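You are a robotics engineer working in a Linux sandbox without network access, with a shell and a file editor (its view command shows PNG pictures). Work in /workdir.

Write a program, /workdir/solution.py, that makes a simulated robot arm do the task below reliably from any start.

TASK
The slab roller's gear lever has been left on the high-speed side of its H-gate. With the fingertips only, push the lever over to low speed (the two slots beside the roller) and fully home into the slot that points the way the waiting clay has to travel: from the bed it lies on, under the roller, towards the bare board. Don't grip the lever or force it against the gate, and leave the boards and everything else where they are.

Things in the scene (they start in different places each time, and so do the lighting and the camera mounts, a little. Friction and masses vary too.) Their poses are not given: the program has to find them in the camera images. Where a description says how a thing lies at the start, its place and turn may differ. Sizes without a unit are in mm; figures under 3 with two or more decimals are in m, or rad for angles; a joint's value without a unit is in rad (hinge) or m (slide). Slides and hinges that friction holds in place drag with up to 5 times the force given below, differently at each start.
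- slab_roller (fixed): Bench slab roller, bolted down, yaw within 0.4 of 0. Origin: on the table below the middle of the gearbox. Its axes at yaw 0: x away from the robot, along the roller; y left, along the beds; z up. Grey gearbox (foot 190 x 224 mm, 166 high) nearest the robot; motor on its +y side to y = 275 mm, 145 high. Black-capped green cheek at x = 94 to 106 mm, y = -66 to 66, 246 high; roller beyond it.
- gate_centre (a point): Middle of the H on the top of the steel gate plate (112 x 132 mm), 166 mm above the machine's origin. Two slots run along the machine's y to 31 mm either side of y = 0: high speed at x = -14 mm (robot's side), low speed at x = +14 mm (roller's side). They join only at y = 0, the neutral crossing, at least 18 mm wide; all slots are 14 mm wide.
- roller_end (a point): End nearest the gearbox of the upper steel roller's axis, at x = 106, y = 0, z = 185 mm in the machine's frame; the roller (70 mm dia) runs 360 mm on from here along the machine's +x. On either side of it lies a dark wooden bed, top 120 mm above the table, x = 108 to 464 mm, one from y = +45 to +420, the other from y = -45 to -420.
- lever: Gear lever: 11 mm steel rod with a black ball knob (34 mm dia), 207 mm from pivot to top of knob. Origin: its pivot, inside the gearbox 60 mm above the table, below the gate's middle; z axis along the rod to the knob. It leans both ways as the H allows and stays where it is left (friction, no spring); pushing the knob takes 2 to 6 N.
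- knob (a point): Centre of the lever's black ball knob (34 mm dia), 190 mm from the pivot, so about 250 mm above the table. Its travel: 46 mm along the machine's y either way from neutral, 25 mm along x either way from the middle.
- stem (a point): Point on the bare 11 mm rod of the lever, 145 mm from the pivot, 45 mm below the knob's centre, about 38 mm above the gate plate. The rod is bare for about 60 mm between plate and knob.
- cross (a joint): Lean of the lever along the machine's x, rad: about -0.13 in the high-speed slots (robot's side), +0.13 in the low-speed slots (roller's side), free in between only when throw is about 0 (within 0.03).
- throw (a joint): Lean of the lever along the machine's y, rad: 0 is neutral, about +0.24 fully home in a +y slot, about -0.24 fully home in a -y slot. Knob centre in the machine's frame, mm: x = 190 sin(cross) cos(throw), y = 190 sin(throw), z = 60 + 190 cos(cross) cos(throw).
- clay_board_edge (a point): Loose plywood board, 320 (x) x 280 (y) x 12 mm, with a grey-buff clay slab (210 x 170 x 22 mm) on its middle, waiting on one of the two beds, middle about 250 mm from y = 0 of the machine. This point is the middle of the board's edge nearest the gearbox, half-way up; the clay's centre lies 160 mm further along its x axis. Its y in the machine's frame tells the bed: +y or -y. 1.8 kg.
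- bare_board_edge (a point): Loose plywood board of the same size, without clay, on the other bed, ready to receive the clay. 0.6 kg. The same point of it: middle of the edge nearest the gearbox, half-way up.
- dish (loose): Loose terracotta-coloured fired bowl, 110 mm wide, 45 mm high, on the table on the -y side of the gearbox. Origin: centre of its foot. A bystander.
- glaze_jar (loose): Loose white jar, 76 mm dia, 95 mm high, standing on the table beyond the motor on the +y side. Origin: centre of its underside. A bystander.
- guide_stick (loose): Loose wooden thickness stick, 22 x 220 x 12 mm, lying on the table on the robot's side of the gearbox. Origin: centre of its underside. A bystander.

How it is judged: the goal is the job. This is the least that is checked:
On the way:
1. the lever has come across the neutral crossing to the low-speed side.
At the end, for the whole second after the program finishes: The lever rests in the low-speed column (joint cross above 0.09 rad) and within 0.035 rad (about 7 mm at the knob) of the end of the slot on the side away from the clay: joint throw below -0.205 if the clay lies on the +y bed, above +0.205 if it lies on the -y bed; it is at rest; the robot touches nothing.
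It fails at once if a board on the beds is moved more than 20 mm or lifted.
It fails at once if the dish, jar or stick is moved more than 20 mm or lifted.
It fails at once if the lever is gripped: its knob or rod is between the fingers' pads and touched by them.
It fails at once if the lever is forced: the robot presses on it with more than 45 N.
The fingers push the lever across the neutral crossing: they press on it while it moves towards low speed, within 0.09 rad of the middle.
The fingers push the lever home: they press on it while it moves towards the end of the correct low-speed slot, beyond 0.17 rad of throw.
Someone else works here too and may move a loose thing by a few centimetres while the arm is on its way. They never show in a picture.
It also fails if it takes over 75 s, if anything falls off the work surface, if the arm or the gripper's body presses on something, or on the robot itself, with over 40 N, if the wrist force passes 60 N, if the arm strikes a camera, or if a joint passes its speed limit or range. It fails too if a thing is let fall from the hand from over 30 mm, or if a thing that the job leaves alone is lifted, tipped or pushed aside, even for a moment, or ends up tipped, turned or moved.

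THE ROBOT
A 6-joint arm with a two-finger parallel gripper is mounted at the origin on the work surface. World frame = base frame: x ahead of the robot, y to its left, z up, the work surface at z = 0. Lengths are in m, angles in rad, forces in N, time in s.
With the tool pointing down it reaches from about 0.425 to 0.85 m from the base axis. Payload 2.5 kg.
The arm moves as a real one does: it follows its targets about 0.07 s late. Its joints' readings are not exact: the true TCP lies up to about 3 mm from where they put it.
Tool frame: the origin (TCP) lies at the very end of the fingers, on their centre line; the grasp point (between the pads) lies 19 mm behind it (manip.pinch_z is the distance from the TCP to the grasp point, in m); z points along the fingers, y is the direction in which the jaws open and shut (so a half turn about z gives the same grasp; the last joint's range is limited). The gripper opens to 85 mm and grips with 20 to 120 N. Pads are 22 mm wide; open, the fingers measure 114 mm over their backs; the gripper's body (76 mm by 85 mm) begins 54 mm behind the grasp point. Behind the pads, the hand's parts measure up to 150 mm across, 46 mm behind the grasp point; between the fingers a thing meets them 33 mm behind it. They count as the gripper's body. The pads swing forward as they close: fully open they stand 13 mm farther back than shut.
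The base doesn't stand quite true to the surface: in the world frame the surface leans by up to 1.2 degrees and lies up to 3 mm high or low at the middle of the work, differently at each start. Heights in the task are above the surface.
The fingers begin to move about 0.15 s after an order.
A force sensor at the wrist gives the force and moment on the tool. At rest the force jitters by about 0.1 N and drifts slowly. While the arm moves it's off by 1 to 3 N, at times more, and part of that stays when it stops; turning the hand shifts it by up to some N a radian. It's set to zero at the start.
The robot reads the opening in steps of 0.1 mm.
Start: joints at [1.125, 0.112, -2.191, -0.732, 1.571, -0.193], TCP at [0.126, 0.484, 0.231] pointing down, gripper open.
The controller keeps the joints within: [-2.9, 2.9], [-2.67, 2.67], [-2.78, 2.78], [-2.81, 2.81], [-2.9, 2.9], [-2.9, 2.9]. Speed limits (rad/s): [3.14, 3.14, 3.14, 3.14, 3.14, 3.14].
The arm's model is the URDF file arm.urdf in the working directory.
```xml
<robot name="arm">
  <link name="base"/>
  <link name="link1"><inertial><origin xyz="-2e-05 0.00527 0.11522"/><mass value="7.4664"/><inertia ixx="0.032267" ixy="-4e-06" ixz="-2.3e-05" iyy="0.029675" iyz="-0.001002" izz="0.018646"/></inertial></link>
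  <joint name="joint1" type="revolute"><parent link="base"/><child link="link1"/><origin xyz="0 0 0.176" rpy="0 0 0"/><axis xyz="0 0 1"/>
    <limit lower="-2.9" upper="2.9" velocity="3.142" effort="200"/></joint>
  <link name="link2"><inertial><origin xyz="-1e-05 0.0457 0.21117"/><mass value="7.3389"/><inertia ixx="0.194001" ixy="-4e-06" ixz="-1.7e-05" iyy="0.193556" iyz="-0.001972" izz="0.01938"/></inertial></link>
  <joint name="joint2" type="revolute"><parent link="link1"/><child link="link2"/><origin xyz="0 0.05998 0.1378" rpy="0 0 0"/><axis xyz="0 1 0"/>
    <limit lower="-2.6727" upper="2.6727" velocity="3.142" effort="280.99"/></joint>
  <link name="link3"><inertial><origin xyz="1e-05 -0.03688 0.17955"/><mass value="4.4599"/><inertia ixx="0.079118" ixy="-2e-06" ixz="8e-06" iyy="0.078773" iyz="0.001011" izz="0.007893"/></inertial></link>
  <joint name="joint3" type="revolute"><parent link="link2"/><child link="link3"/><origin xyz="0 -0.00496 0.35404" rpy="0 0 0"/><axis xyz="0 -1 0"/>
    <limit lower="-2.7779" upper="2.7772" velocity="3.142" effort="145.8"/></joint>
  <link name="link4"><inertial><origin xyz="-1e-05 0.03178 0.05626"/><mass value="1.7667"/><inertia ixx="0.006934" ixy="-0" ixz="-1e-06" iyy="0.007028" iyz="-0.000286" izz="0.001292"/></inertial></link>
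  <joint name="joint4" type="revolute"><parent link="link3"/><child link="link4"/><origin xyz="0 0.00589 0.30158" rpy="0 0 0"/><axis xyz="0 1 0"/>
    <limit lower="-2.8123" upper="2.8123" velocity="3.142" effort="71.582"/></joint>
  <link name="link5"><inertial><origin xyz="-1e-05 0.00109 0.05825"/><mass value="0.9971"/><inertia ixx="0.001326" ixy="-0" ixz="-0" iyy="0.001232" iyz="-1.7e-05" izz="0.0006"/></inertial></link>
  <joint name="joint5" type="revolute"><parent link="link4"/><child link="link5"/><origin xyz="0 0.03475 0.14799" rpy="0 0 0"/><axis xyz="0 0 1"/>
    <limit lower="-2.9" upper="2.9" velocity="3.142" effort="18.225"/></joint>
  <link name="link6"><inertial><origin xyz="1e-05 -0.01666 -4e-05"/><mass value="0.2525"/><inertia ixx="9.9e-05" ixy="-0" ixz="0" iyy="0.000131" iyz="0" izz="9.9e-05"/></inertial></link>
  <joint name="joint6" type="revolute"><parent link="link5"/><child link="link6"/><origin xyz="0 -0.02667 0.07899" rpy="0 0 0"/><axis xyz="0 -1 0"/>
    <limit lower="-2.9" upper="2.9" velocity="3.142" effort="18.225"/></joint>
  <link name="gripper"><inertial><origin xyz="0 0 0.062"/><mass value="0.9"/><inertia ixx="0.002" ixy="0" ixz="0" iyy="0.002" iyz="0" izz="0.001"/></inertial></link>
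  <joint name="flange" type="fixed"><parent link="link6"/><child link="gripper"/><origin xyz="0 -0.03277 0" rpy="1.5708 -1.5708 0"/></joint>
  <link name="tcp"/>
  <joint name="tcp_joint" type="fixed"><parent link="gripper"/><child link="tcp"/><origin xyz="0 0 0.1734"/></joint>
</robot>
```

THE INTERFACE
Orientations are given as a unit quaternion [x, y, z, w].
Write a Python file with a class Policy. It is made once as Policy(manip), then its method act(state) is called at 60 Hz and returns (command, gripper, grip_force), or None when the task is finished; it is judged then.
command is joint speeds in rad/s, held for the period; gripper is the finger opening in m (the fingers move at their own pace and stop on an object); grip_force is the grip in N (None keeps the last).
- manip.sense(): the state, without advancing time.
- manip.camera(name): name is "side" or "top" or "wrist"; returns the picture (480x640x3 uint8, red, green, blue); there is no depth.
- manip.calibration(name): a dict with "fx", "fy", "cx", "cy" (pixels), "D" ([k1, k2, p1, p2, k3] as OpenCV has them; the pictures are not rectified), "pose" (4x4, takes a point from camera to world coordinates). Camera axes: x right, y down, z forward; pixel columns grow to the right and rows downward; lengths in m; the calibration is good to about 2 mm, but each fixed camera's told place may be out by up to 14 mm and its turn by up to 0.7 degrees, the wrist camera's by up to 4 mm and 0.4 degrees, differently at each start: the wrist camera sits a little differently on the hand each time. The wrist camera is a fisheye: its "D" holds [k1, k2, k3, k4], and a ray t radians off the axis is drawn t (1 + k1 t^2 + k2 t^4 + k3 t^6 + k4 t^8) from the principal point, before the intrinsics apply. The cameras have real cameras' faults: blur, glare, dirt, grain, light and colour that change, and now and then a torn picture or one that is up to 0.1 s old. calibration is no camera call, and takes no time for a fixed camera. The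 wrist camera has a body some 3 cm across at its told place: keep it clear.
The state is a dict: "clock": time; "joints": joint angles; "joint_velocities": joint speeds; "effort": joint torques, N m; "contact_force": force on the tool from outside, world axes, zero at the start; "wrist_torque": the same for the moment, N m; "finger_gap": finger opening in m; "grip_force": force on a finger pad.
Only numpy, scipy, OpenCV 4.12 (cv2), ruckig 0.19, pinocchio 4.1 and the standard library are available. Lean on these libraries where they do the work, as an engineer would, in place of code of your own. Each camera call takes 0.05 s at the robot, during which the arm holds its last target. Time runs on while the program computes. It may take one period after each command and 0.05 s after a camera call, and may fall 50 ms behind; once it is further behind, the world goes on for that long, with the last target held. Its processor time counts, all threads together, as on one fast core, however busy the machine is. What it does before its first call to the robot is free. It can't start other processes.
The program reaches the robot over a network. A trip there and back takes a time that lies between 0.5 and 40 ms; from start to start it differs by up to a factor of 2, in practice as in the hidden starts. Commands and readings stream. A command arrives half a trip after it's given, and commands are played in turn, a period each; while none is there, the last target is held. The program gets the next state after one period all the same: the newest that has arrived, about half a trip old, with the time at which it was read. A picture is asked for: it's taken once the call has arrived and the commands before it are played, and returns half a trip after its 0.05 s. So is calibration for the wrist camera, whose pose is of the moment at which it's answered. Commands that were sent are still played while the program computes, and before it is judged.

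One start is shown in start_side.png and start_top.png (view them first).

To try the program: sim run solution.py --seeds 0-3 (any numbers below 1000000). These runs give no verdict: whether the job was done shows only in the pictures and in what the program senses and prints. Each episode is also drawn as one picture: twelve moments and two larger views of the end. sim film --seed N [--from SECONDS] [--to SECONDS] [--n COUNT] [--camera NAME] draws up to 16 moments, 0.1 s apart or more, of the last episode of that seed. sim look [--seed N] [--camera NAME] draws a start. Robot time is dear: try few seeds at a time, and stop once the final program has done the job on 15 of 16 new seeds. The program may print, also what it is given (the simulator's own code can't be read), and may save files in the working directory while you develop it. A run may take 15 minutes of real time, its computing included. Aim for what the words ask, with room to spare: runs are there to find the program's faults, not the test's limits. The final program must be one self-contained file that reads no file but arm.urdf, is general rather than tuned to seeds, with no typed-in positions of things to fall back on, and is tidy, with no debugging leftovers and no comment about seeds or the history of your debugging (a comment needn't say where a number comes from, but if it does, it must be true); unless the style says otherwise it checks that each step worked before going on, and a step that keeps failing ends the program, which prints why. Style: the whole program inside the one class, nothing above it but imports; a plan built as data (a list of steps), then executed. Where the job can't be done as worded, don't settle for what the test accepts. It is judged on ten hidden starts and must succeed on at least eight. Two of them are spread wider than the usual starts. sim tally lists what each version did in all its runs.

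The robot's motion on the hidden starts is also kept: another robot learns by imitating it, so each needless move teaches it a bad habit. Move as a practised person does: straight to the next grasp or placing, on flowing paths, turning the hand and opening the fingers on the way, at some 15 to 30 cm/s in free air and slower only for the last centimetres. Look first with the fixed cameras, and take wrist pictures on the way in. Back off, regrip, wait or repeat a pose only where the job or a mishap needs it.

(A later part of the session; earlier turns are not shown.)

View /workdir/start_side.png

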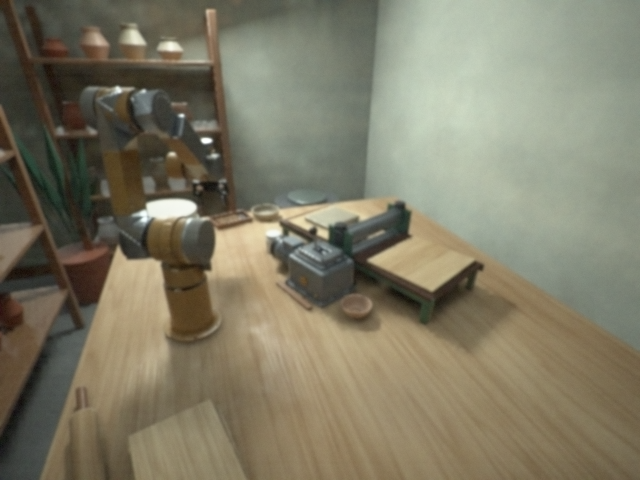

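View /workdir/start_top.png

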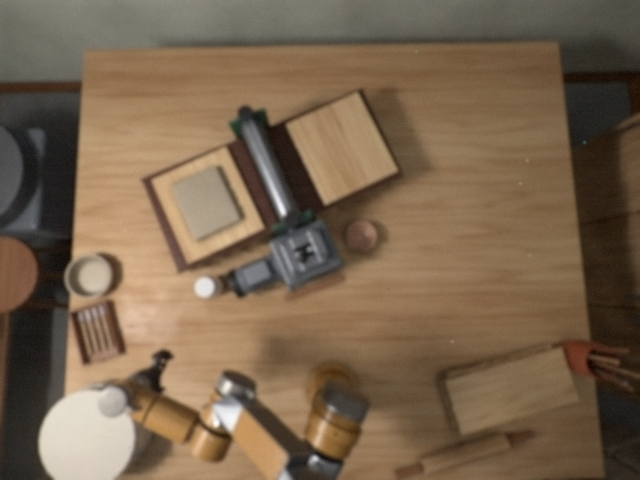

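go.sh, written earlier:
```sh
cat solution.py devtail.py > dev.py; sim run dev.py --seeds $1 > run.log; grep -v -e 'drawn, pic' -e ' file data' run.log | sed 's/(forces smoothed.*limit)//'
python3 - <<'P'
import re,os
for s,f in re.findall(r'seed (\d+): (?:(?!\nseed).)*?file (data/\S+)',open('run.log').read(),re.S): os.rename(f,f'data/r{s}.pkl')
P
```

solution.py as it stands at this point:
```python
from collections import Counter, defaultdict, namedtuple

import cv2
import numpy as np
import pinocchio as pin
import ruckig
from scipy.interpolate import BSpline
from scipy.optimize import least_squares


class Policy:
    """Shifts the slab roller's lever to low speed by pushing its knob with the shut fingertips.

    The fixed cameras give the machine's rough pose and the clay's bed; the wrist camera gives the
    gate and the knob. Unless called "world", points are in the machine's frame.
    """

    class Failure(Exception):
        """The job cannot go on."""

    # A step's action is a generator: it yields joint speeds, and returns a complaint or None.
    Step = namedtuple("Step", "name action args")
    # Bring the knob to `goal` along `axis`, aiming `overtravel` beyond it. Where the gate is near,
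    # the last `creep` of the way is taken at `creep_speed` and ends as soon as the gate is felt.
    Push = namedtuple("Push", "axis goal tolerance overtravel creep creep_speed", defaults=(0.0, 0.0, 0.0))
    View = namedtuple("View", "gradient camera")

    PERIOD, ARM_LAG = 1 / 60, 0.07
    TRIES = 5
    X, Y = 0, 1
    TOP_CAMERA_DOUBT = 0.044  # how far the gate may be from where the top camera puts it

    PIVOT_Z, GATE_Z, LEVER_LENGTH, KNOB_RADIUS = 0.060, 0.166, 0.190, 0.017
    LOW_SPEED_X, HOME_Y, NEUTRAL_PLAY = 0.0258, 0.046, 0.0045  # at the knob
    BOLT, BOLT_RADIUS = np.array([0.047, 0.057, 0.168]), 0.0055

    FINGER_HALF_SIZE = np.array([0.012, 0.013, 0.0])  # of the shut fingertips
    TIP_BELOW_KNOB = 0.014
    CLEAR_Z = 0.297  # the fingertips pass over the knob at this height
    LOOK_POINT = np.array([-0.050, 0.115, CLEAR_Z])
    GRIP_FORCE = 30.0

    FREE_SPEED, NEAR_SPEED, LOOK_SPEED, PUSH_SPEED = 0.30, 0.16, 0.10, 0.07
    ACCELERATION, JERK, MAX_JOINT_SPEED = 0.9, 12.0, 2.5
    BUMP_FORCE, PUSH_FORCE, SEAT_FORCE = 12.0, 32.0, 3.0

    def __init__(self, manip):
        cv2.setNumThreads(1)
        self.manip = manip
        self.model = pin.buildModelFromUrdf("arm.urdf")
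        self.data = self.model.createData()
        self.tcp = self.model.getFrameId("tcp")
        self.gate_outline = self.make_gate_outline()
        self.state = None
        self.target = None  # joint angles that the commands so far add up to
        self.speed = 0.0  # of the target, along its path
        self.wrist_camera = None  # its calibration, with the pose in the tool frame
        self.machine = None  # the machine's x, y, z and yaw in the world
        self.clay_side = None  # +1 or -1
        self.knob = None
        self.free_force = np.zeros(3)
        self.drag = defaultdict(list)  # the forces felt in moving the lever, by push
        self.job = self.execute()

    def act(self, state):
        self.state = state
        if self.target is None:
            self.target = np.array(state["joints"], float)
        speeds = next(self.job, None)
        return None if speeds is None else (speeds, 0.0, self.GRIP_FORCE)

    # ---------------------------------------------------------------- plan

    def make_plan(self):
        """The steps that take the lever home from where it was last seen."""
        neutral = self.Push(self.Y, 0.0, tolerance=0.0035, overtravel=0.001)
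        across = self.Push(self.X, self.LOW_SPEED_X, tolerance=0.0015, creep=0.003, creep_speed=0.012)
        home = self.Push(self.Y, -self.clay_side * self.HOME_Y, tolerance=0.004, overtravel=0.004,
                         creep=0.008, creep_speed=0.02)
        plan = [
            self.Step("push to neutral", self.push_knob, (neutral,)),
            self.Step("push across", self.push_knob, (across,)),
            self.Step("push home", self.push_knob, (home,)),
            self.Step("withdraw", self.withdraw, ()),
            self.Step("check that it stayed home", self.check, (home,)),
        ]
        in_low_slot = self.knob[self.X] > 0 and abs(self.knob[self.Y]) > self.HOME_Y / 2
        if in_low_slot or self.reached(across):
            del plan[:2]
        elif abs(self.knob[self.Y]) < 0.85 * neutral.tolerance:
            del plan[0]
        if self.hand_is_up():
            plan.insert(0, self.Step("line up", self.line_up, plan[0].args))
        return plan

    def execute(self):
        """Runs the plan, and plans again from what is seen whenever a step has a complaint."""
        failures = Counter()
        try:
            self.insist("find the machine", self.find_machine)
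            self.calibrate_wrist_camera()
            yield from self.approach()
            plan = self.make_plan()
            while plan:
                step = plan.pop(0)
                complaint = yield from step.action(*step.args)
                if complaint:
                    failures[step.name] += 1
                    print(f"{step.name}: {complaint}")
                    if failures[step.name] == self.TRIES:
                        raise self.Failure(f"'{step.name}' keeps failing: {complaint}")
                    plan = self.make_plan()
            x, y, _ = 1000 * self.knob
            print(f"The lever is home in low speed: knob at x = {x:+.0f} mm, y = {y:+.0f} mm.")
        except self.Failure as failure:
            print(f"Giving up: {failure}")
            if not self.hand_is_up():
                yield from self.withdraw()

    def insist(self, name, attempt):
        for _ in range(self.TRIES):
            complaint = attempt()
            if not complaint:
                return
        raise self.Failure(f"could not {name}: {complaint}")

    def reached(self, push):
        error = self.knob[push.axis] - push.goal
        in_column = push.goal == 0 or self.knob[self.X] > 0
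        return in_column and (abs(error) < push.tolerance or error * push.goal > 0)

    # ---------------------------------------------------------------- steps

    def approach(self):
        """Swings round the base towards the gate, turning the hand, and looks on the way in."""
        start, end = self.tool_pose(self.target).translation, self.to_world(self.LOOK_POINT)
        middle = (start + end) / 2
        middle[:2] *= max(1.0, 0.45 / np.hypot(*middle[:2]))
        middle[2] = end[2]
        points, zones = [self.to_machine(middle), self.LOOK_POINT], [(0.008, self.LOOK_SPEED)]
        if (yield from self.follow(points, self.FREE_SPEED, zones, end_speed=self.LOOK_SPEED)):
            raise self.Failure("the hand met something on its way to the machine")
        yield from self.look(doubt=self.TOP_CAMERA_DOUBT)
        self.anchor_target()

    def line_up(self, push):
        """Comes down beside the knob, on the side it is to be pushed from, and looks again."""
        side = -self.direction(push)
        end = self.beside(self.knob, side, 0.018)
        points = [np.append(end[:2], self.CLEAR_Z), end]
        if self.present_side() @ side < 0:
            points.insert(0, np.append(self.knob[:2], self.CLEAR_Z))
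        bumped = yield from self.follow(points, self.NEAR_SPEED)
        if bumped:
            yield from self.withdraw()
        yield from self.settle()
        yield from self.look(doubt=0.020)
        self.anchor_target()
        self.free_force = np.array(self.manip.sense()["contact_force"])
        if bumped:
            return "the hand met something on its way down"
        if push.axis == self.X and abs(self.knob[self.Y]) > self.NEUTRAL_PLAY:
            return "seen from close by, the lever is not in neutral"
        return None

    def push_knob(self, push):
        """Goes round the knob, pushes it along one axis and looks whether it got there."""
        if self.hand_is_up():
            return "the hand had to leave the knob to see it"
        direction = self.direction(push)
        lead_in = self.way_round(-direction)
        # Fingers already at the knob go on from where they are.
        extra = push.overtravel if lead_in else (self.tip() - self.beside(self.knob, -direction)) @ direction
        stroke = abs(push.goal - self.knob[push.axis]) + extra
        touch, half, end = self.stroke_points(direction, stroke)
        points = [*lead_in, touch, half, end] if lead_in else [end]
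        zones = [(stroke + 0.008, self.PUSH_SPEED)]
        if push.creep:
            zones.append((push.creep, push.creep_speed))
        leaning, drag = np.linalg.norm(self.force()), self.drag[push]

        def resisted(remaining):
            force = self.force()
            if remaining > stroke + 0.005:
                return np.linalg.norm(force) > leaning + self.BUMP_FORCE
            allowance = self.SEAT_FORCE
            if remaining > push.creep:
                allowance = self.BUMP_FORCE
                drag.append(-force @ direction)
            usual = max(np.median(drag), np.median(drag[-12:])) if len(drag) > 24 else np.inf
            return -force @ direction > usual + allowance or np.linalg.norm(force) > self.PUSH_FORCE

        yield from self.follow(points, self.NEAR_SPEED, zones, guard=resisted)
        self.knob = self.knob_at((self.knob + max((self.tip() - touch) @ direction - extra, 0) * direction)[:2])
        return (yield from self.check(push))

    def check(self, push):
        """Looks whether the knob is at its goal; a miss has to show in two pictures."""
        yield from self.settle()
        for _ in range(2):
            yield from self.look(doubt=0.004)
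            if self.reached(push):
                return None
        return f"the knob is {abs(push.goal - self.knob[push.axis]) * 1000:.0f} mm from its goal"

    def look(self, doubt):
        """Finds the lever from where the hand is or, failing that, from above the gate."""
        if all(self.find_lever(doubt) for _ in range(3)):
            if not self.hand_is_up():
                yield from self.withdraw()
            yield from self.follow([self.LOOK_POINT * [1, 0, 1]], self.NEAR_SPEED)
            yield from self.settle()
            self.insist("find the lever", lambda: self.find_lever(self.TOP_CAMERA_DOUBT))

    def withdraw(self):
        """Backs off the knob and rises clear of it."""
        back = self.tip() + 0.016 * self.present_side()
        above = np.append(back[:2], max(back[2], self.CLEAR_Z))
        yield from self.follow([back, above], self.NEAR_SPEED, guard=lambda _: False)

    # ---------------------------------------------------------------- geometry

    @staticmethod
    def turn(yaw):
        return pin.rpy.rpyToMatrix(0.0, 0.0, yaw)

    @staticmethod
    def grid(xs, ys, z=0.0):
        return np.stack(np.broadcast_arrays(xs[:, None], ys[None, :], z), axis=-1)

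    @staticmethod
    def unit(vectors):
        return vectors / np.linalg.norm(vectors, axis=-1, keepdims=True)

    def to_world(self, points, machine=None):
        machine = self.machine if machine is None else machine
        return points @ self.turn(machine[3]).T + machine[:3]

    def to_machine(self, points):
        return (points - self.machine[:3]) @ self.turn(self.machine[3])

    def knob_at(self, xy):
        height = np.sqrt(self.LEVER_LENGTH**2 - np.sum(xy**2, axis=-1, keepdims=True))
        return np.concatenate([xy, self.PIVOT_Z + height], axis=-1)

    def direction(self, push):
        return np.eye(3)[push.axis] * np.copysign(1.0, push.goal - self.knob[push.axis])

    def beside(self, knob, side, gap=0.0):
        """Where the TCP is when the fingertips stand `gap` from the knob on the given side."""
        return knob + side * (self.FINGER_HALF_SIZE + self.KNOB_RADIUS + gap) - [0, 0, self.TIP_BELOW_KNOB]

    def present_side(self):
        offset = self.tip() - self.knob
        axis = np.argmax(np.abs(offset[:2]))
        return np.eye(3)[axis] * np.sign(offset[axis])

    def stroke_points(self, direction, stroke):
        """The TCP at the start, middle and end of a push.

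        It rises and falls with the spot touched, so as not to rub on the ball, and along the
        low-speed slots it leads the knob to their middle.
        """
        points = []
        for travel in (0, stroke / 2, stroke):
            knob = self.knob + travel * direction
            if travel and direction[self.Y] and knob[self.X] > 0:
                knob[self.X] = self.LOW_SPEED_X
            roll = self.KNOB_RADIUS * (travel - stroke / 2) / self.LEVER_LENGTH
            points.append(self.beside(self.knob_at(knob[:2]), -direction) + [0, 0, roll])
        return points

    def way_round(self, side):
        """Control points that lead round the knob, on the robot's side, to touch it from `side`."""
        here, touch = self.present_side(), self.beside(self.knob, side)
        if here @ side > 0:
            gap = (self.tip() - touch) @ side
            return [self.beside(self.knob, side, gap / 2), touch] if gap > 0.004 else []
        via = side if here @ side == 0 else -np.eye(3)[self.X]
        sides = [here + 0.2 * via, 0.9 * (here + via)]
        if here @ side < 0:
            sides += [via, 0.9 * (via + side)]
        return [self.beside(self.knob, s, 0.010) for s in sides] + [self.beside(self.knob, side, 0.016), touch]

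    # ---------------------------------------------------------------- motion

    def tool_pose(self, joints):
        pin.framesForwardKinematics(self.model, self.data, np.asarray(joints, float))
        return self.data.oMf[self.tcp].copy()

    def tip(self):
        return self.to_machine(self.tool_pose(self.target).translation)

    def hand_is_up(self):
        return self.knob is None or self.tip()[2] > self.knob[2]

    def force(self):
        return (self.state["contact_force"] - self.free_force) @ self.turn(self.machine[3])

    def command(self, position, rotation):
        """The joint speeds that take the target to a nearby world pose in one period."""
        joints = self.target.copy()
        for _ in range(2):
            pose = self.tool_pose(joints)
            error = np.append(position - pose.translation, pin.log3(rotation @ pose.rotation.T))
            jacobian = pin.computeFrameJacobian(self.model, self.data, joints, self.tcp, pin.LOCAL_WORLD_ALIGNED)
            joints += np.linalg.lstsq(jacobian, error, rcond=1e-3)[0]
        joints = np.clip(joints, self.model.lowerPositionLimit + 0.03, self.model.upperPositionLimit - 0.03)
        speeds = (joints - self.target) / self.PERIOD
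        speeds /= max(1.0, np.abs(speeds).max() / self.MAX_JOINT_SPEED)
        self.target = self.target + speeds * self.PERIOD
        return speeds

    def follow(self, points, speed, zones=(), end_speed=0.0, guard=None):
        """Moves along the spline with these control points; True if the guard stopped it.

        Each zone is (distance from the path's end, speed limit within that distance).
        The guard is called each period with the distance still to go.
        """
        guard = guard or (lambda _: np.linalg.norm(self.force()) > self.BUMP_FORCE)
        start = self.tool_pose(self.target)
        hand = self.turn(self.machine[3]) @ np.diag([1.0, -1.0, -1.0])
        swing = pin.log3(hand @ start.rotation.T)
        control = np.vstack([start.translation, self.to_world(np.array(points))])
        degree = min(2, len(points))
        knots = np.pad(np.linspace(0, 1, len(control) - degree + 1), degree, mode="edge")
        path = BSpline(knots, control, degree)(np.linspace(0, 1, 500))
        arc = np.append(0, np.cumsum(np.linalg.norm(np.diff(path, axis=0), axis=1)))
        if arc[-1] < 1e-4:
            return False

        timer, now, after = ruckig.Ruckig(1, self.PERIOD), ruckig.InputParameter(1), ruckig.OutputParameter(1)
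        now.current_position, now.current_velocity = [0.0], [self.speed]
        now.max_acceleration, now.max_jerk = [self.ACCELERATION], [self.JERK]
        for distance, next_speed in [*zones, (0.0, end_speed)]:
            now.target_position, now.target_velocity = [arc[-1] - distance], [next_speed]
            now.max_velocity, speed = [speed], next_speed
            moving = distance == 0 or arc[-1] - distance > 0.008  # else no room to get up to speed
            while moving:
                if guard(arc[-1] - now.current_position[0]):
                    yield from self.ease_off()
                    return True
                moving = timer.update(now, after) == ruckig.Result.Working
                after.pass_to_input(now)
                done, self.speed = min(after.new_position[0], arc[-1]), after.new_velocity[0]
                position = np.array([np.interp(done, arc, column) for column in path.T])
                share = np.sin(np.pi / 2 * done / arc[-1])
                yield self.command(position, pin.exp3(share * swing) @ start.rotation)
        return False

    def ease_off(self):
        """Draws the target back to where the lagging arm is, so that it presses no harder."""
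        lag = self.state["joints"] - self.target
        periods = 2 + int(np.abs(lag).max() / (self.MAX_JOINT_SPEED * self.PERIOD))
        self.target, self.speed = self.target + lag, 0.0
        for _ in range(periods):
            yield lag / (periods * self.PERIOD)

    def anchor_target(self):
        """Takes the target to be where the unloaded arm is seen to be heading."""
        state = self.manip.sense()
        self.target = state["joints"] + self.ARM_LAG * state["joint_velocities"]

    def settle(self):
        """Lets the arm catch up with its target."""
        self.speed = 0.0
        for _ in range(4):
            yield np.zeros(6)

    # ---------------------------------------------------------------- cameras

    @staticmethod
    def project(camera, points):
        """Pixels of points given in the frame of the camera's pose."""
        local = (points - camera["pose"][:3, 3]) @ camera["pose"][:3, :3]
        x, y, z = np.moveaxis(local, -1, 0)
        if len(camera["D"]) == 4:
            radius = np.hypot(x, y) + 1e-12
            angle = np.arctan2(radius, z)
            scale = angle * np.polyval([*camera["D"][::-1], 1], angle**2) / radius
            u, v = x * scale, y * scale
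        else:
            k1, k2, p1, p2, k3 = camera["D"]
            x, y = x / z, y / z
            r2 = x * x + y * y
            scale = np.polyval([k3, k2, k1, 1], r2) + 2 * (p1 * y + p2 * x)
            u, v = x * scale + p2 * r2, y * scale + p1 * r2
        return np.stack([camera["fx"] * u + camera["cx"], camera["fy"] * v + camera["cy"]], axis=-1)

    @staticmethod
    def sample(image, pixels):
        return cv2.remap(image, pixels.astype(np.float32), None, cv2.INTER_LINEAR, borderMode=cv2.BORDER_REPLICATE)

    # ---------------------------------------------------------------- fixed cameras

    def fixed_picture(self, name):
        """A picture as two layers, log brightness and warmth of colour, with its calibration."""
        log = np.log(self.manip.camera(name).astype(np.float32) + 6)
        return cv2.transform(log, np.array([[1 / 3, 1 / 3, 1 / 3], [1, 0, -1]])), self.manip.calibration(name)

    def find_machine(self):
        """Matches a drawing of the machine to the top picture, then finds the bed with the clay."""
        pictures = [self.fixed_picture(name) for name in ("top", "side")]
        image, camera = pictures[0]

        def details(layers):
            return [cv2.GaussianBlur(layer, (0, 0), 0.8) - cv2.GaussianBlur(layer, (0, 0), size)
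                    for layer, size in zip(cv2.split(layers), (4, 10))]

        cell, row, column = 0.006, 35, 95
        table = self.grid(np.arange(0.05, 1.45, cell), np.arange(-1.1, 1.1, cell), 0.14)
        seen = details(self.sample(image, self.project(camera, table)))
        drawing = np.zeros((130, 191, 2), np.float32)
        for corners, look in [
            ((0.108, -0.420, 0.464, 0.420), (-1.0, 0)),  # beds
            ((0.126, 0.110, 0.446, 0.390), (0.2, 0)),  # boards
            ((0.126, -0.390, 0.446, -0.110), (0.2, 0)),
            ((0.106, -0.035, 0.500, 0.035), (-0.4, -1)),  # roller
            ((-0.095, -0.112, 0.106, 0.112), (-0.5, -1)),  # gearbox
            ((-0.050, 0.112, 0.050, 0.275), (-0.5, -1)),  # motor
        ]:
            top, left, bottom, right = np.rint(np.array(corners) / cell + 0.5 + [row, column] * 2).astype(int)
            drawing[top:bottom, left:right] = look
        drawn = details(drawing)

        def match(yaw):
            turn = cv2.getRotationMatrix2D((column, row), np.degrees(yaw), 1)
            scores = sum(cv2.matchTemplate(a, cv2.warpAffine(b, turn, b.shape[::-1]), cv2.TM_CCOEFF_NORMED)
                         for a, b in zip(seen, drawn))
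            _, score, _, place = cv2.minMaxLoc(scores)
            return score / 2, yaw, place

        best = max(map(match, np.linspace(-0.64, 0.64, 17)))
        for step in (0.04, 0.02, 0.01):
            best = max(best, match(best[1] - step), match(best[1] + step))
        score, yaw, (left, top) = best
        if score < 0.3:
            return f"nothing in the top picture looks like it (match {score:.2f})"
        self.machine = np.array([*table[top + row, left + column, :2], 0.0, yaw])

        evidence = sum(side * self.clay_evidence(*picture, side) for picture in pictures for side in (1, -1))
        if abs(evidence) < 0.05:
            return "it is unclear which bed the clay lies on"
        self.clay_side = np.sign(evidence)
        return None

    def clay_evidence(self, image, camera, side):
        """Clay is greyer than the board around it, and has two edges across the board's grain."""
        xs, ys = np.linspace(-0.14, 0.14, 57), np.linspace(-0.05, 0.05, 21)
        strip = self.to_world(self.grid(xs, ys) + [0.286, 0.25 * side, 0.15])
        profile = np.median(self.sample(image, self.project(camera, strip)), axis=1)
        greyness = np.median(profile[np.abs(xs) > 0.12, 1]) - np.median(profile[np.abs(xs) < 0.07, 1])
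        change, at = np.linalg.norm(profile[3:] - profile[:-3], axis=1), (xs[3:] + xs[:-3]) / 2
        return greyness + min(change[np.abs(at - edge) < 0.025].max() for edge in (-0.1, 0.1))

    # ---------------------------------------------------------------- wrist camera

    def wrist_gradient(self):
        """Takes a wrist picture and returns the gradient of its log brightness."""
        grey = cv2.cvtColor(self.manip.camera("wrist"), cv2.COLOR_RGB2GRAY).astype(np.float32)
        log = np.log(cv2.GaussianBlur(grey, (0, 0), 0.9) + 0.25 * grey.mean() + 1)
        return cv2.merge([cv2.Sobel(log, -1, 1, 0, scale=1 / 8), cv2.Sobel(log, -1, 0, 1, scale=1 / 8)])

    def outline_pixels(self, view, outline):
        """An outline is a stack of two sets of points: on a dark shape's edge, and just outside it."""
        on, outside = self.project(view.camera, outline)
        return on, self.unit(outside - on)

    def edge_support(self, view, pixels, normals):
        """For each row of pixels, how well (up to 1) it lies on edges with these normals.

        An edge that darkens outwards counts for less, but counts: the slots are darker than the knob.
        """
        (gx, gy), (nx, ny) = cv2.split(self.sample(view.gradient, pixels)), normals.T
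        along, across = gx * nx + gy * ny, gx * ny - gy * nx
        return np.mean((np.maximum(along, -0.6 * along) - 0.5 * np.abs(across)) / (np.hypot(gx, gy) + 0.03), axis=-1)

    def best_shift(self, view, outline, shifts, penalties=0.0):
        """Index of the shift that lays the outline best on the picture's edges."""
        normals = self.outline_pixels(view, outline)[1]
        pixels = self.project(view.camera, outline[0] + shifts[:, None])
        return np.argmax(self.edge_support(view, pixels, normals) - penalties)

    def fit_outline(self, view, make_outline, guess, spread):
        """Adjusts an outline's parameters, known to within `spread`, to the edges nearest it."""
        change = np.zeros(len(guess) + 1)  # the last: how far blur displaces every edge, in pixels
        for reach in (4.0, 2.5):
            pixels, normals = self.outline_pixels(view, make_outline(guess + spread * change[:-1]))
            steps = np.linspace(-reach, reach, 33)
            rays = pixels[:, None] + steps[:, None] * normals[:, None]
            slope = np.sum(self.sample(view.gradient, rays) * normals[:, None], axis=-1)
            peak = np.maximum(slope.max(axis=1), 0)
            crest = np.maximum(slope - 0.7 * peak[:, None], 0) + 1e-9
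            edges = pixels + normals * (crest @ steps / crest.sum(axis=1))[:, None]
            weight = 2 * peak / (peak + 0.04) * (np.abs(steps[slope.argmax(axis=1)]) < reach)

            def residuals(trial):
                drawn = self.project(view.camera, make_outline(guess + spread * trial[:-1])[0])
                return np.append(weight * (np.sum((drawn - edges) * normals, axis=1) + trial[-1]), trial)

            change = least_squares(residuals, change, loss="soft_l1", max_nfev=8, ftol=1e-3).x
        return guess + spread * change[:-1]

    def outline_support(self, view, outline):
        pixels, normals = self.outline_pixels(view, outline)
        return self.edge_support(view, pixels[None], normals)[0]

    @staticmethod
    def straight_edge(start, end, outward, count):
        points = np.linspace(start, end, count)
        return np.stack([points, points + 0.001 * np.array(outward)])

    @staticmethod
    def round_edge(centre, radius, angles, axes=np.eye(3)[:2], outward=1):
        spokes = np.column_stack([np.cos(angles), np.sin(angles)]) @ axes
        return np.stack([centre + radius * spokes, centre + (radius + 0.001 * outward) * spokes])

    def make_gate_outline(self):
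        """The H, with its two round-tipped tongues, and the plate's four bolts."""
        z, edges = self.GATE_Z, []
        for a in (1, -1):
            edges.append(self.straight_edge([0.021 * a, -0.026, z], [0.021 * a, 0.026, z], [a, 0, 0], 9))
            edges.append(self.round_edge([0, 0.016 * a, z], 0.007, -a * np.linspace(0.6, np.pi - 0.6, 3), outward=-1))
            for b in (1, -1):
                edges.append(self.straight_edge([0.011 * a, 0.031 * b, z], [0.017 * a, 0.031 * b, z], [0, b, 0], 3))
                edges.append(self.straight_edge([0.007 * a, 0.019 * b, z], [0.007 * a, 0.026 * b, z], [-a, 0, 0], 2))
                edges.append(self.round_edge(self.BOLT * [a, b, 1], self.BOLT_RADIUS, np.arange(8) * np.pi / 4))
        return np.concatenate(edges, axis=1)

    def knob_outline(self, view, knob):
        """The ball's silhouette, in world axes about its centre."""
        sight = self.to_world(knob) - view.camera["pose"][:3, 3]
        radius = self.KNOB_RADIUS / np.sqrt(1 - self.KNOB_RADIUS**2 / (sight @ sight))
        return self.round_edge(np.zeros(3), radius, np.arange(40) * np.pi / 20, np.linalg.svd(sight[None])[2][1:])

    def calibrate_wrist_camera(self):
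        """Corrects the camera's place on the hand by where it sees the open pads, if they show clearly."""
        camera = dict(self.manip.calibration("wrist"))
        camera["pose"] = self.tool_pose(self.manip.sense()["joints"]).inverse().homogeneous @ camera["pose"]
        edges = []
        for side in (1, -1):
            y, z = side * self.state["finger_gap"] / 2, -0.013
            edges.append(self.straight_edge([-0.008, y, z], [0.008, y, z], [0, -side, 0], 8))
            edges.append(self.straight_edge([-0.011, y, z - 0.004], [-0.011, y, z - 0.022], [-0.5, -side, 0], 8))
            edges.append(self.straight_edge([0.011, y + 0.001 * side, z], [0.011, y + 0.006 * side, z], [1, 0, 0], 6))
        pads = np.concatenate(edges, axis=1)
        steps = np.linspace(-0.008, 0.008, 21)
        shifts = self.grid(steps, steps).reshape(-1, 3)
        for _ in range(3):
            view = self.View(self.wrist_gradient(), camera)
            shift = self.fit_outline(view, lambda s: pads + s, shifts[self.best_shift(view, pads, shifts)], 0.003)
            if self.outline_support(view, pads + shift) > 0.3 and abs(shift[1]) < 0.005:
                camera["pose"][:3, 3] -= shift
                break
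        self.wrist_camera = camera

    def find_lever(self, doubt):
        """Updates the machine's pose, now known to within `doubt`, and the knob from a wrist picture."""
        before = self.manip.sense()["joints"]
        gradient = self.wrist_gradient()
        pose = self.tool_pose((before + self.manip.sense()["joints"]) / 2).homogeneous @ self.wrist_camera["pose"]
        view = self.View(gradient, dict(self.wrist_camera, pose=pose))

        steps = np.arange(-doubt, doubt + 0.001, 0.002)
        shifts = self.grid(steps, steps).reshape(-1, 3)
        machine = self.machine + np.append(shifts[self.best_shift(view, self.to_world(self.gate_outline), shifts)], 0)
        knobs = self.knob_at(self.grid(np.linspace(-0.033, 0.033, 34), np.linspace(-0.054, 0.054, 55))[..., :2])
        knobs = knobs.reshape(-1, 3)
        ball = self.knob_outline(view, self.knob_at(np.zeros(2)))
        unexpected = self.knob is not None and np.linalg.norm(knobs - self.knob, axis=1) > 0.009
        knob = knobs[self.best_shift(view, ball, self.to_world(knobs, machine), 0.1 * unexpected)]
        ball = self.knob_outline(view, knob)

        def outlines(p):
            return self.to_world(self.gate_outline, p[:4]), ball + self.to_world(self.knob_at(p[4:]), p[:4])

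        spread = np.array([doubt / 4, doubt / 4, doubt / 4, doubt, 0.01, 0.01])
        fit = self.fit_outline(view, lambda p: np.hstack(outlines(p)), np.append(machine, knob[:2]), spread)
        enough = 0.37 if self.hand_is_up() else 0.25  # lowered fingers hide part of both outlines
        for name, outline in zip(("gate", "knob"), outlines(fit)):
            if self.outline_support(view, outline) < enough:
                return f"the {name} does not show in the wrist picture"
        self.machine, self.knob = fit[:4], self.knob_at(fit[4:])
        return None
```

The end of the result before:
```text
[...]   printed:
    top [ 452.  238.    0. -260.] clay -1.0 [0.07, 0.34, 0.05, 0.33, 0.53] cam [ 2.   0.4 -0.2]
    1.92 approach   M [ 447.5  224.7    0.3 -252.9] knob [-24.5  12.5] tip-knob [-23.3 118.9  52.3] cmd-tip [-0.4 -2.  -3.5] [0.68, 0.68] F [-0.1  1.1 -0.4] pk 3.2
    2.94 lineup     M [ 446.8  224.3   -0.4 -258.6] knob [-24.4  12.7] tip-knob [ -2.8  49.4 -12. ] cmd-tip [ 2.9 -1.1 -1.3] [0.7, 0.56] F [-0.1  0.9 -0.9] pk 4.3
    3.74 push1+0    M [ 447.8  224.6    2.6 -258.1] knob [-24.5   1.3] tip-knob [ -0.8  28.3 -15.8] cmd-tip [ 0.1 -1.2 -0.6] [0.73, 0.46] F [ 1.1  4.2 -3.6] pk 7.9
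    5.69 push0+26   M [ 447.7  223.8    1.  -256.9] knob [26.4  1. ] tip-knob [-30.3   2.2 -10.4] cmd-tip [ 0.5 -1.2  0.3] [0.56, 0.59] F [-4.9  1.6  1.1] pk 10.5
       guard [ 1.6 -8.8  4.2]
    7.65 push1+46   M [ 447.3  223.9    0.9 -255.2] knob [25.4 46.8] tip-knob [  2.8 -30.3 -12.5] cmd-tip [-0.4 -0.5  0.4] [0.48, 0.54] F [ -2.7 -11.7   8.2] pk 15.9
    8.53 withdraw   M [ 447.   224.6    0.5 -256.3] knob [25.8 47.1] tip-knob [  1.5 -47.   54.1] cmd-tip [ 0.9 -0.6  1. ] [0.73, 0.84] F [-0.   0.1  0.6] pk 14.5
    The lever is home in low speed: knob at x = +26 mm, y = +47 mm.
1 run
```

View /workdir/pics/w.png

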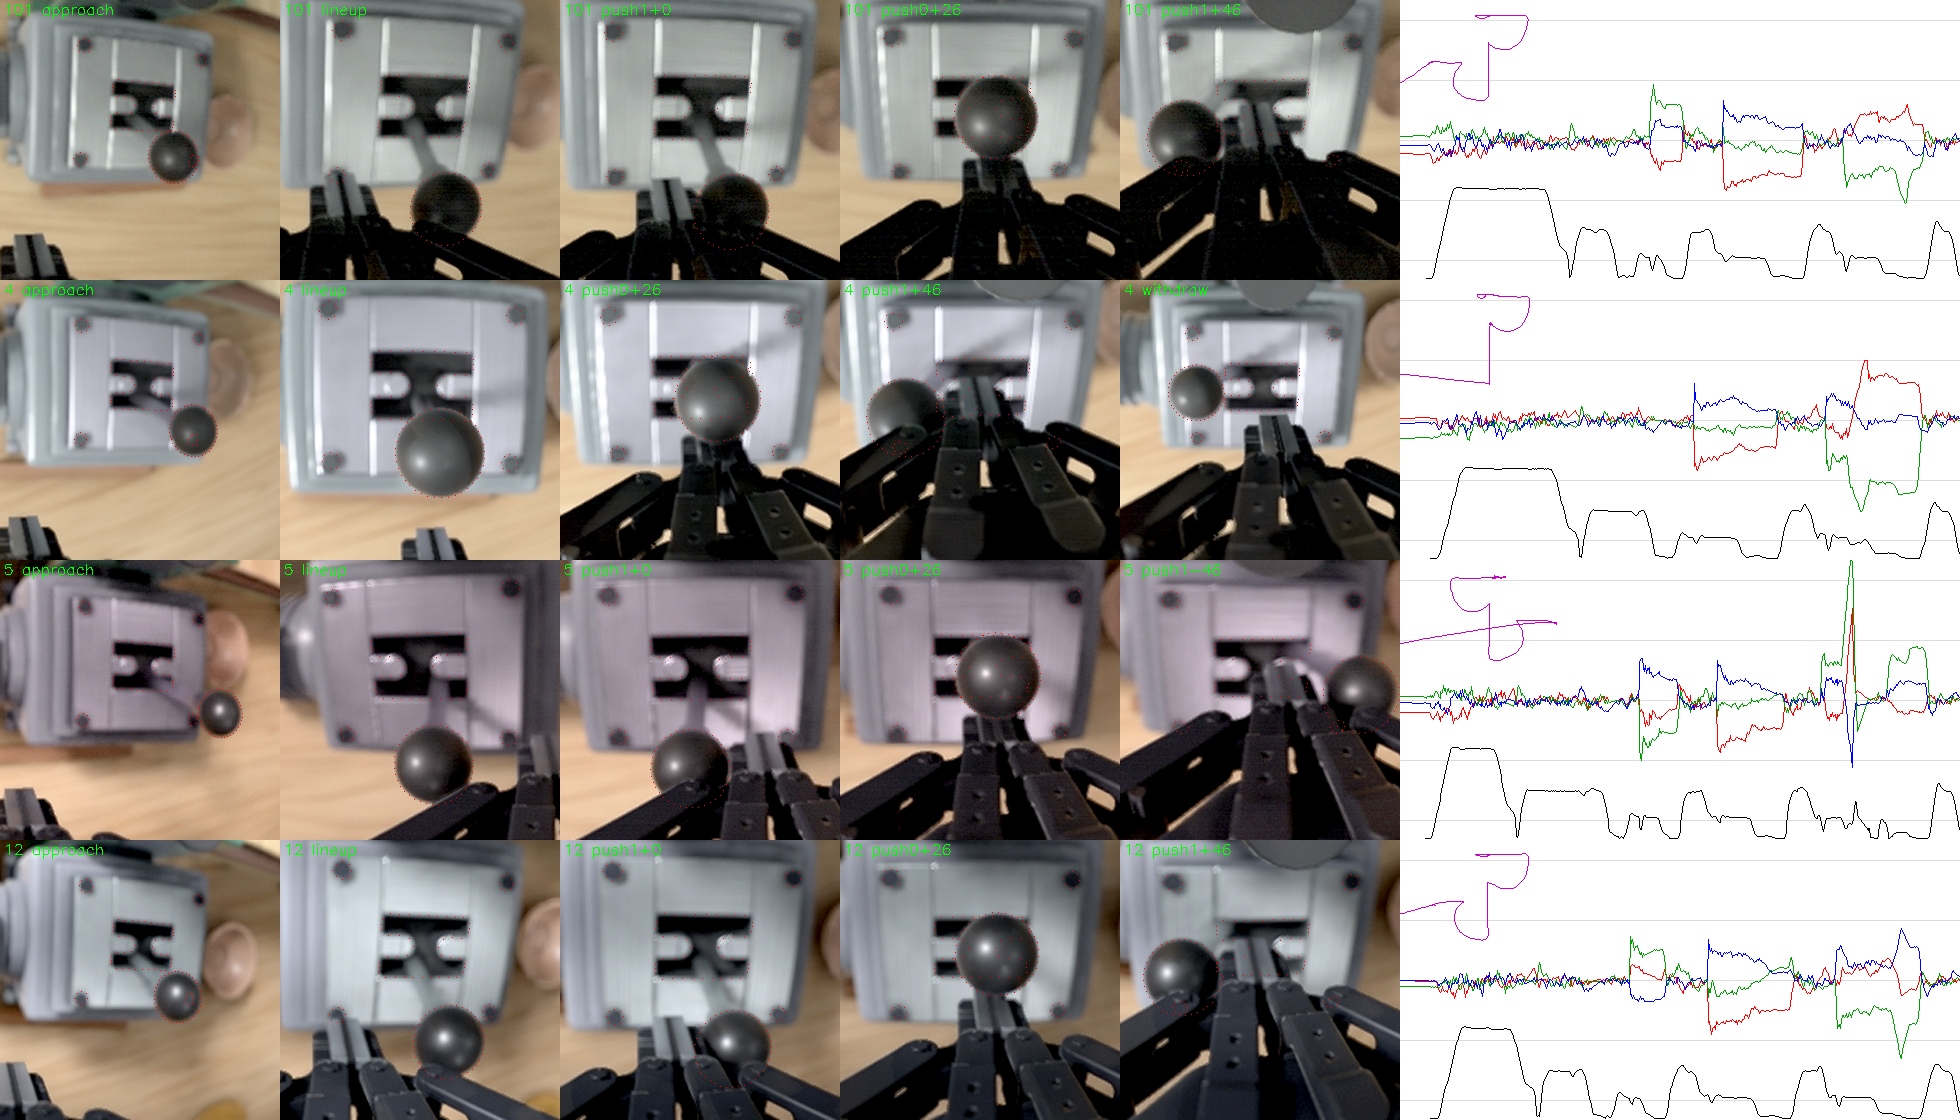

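```bash
cd /workdir; python3 - <<'E'
s=open('solution.py').read()
def rep(a,b):
    global s
    assert s.count(a)==1,a; s=s.replace(a,b)
rep('LOW_SPEED_X, HOME_Y, NEUTRAL_PLAY = 0.0258','HIGH_SPEED_X, LOW_SPEED_X, HOME_Y, NEUTRAL_PLAY = -0.0247, 0.0258')
rep('self.X, self.LOW_SPEED_X, tolerance=0.0015','self.X, self.low_speed_x, tolerance=0.0015')
rep('knob[self.X] = self.LOW_SPEED_X','knob[self.X] = max(knob[self.X], self.low_speed_x)')
rep('it leads the knob to their middle.','it leads the rod clear of the tongues.')
rep('''        self.knob = None
''','''        self.knob = None
        self.low_speed_x = None  # where the knob is to be seen when in the low-speed slots
''')
rep('''doubt=self.TOP_CAMERA_DOUBT)
        self.anchor_target()
''','''doubt=self.TOP_CAMERA_DOUBT)
        self.anchor_target()
        # The table's lean displaces the knob against the gate alike in both columns.
        self.low_speed_x = self.LOW_SPEED_X + 0.8 * np.clip(self.knob[self.X] - self.HIGH_SPEED_X, -0.0018, 0.0018)
''')
open('solution.py','w').write(s)
E
bash go.sh 4-6 | cut -c1-200; bash go.sh 11 | cut -c1-200
```

```text
seed 4: ran (9.95 s, 0.12 s of it while the program computed)
  peaks : {'wrist_N': 14.41, 'joint_speed': 0.29}
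  printed:
    top [ 488.   16.    0. -350.] clay -1.0 [0.03, 0.37, 0.01, 0.26, 0.77] cam [ 0.3 -0.   0. ]
    2.42 approach   M [ 499.6   11.9   -3.6 -329.2] knob [-23.1  -1. ] tip-knob [-37.1 117.7  53.3] cmd-tip [ 0.3 -0.5 -1.3] [0.64, 0.78] F [ 0.2  2.4 -0. ] pk 4.5
    3.67 lineup     M [ 499.2   12.8   -2.8 -330.1] knob [-23.5  -0.4] tip-knob [-47.8   0.6 -13.8] cmd-tip [ 1.9 -2.1 -1. ] [0.64, 0.68] F [-0.4  2.9 -1. ] pk 5.2
    5.19 push0+27   M [ 499.1   12.2   -2.3 -325.8] knob [25.5  0. ] tip-knob [-27.8   0.6 -13.9] cmd-tip [ 0.3 -0.3  1.4] [0.5, 0.47] F [-4.5 -1.2  1.5] pk 9.7
    5.19 push0+27   M [ 499.2   12.1   -2.1 -323.1] knob [25.5 -0. ] tip-knob [-27.9   0.7 -14.1] cmd-tip [ 0.3 -0.3  1.4] [0.49, 0.47] F [-4.5 -1.2  1.5] pk 0.0
    push across: the knob is 2 mm from its goal
    5.67 push0+27   M [ 499.4   11.9   -2.4 -322.8] knob [26.4  0.1] tip-knob [-27.6   0.4 -15. ] cmd-tip [ 0.3 -0.4  1.2] [0.49, 0.55] F [-4.3 -0.4  2.9] pk 5.6
       guard [ -2.2 -12.    5.3]
    7.69 push1+46   M [ 499.7   12.9   -1.6 -328.6] knob [26.  45.2] tip-knob [  2.1 -31.  -14.6] cmd-tip [-0.3  0.1  0.4] [0.4, 0.46] F [-3.  -9.5  6.3] pk 15.2
    8.55 withdraw   M [ 498.8   12.9   -1.7 -327. ] knob [26.6 46.4] tip-knob [  1.2 -47.4  52.7] cmd-tip [ 0.8 -0.5  2.1] [0.66, 0.77] F [ 0.2 -0.4  0. ] pk 11.8
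    The lever is home in low speed: knob at x = +27 mm, y = +46 mm.
seed 5: ran (12.26 s, 0.12 s of it while the program computed)
  peaks : {'wrist_N': 17.89, 'joint_speed': 0.41}
  printed:
    top [ 434.  160.    0. -190.] clay 1.0 [0.23, 0.01, 0.06, 0.06, 0.71] cam [-1.6 -0.7  0.1]
    1.97 approach   M [ 437.4  151.8   -3.9 -167.3] knob [-23.3 -26.7] tip-knob [-29.1 151.   55.7] cmd-tip [ 0.3 -0.7 -1.5] [0.7, 0.68] F [ 2.1 -1.1  0.5] pk 3.8
    3.84 lineup     M [ 438.2  152.9   -2.1 -169.2] knob [-23.2 -24.8] tip-knob [ -1.9 -48.9 -15. ] cmd-tip [ 1.4 -2.2 -1. ] [0.73, 0.62] F [ 1.7 -0.9 -1.1] pk 4.3
    4.81 push1+0    M [ 438.1  152.7   -1.6 -169.5] knob [-23.6   0.8] tip-knob [  1.2 -30.4 -13.6] cmd-tip [-0.7  0.8  0.3] [0.73, 0.46] F [-2.8 -5.3  3.9] pk 12.3
    6.76 push0+27   M [ 438.5  152.4    0.3 -167. ] knob [26.7  1.5] tip-knob [-29.9  -0.  -15. ] cmd-tip [ 0.6 -0.5  1.3] [0.58, 0.47] F [-4.7  0.1  1.2] pk 10.6
       guard [ 7.7 17.1 -5.3]
    8.38 push1-46   M [ 439.   152.7    0.3 -165.4] knob [ 24.9 -36.6] tip-knob [  0.   32.  -14.5] cmd-tip [0.7 1.2 0.8] [0.54, 0.36] F [ 4.   4.3 -2.4] pk 19.9
    8.38 push1-46   M [ 438.8  152.4    0.9 -163.4] knob [ 25.3 -36.3] tip-knob [  0.1  32.3 -14.9] cmd-tip [0.4 0.9 0.7] [0.53, 0.43] F [ 4.   4.3 -2.4] pk 0.0
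    push home: the knob is 10 mm from its goal
    9.22 push1-46   M [ 439.3  152.4    1.  -164.4] knob [ 25.1 -38.6] tip-knob [  1.   28.1 -15.8] cmd-tip [ 0.3 -2.3  0.8] [0.52, 0.37] F [-1.1  6.3  2.5] pk 8.6
    9.22 push1-46   M [ 439.3  152.3    0.8 -165.8] knob [ 25.4 -38.4] tip-knob [  0.8  27.9 -15.6] cmd-tip [ 0.4 -2.3  0.8] [0.53, 0.34] F [-1.1  6.3  2.5] pk 0.0
    push home: the knob is 8 mm from its goal
    9.96 push1-46   M [ 439.5  152.1    1.3 -165.8] knob [ 25.3 -44.6] tip-knob [  1.   27.6 -16. ] cmd-tip [ 0.3 -3.1  0.4] [0.56, 0.35] F [-2.7  8.8  4.4] pk 9.9
    10.85 withdraw   M [ 438.4  153.1   -0.5 -165.2] knob [ 25.9 -47. ] tip-knob [ 1.6 41.1 54.4] cmd-tip [0.4 0.9 2.1] [0.72, 0.6] F [0.  0.2 0.6] pk 10.2
    The lever is home in low speed: knob at x = +26 mm, y = -47 mm.
seed 6: ran (9.07 s, 0.14 s of it while the program computed)
  peaks : {'wrist_N': 11.46, 'joint_speed': 0.28}
  printed:
    top [470. 148.   0.  90.] clay 1.0 [0.42, 0.02, 0.18, 0.01, 0.54] cam [4.4 0.1 0.3]
    2.03 approach   M [480.5 153.8   1.2  78.8] knob [-22.6  -2.9] tip-knob [-38.6 113.9  52.3] cmd-tip [-1.  -1.5 -5.2] [0.68, 0.77] F [ 1.1 -2.2 -0.3] pk 4.2
    3.26 lineup     M [480.2 155.    3.2  76.1] knob [-22.4  -2.2] tip-knob [-47.7   0.3 -14.1] cmd-tip [ 0.7 -2.5 -1.9] [0.65, 0.67] F [ 1.  -1.9 -0.6] pk 4.0
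    4.78 push0+27   M [480.3 154.4   3.6  84.8] knob [29.  -1.9] tip-knob [-30.8   0.6 -12.4] cmd-tip [-0.1 -0.4  0.5] [0.44, 0.58] F [-4.   0.3 -3.1] pk 9.8
       guard [-2.   9.1  4. ]
    6.78 push1-46   M [481.3 154.4   5.9  83.7] knob [ 27.4 -46.1] tip-knob [  1.   29.9 -15.3] cmd-tip [0.1 0.  0. ] [0.48, 0.42] F [-2.3  9.2  4.7] pk 12.1
    7.67 withdraw   M [480.4 155.2   5.2  85.3] knob [ 27.6 -47.4] tip-knob [ 1.4 45.4 54.7] cmd-tip [0.3 0.8 1.2] [0.63, 0.67] F [0.2 0.1 0.5] pk 10.6
    The lever is home in low speed: knob at x = +28 mm, y = -47 mm.
3 run
seed 11: ran (11.5 s, 0.13 s of it while the program computed)
  peaks : {'wrist_N': 11.82, 'joint_speed': 0.28}
  printed:
    top [ 446.  -38.    0. -360.] clay 1.0 [0.25, 0.02, 0.1, -0.01, 0.76] cam [ 5.  -1.1  0.9]
    2.51 approach   M [ 459.5  -41.4   -6.9 -380.5] knob [-24.3 -24.1] tip-knob [-40.6 137.3  60.8] cmd-tip [-1.2 -1.1 -3.7] [0.67, 0.7] F [-1.2  0.5  0.3] pk 2.9
    4.32 lineup     M [ 460.5  -40.9   -5.9 -375.6] knob [-25.1 -22.4] tip-knob [ -0.1 -47.6 -13.9] cmd-tip [-0.2 -2.8 -1.2] [0.69, 0.6] F [-1.1  0.4 -1.2] pk 3.4
    5.22 push1+0    M [ 460.4  -41.    -5.9 -374. ] knob [-25.4   0.8] tip-knob [  0.8 -30.8 -12.4] cmd-tip [-0.4  1.2 -0.5] [0.7, 0.5] F [-3.1 -5.1  2.8] pk 11.5
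    7.18 push0+26   M [ 460.5  -41.2   -5.4 -372.4] knob [25.7  0.7] tip-knob [-29.5   0.7 -13.2] cmd-tip [ 0.7 -0.4  0.9] [0.5, 0.46] F [-5.8  0.4  1.1] pk 9.9
    9.21 push1-46   M [ 460.9  -41.7   -4.9 -374. ] knob [ 23.4 -44.4] tip-knob [  1.9  28.7 -13.6] cmd-tip [ 0.3 -4.  -0.4] [0.53, 0.39] F [-1.  10.8  3.4] pk 11.4
    10.09 withdraw   M [ 460.2  -40.9   -5.4 -373. ] knob [ 24.4 -45.8] tip-knob [ 1.2 41.  53.6] cmd-tip [1.1 0.8 1.1] [0.66, 0.72] F [-0.   0.2  0.6] pk 11.8
    The lever is home in low speed: knob at x = +24 mm, y = -46 mm.
1 run
```

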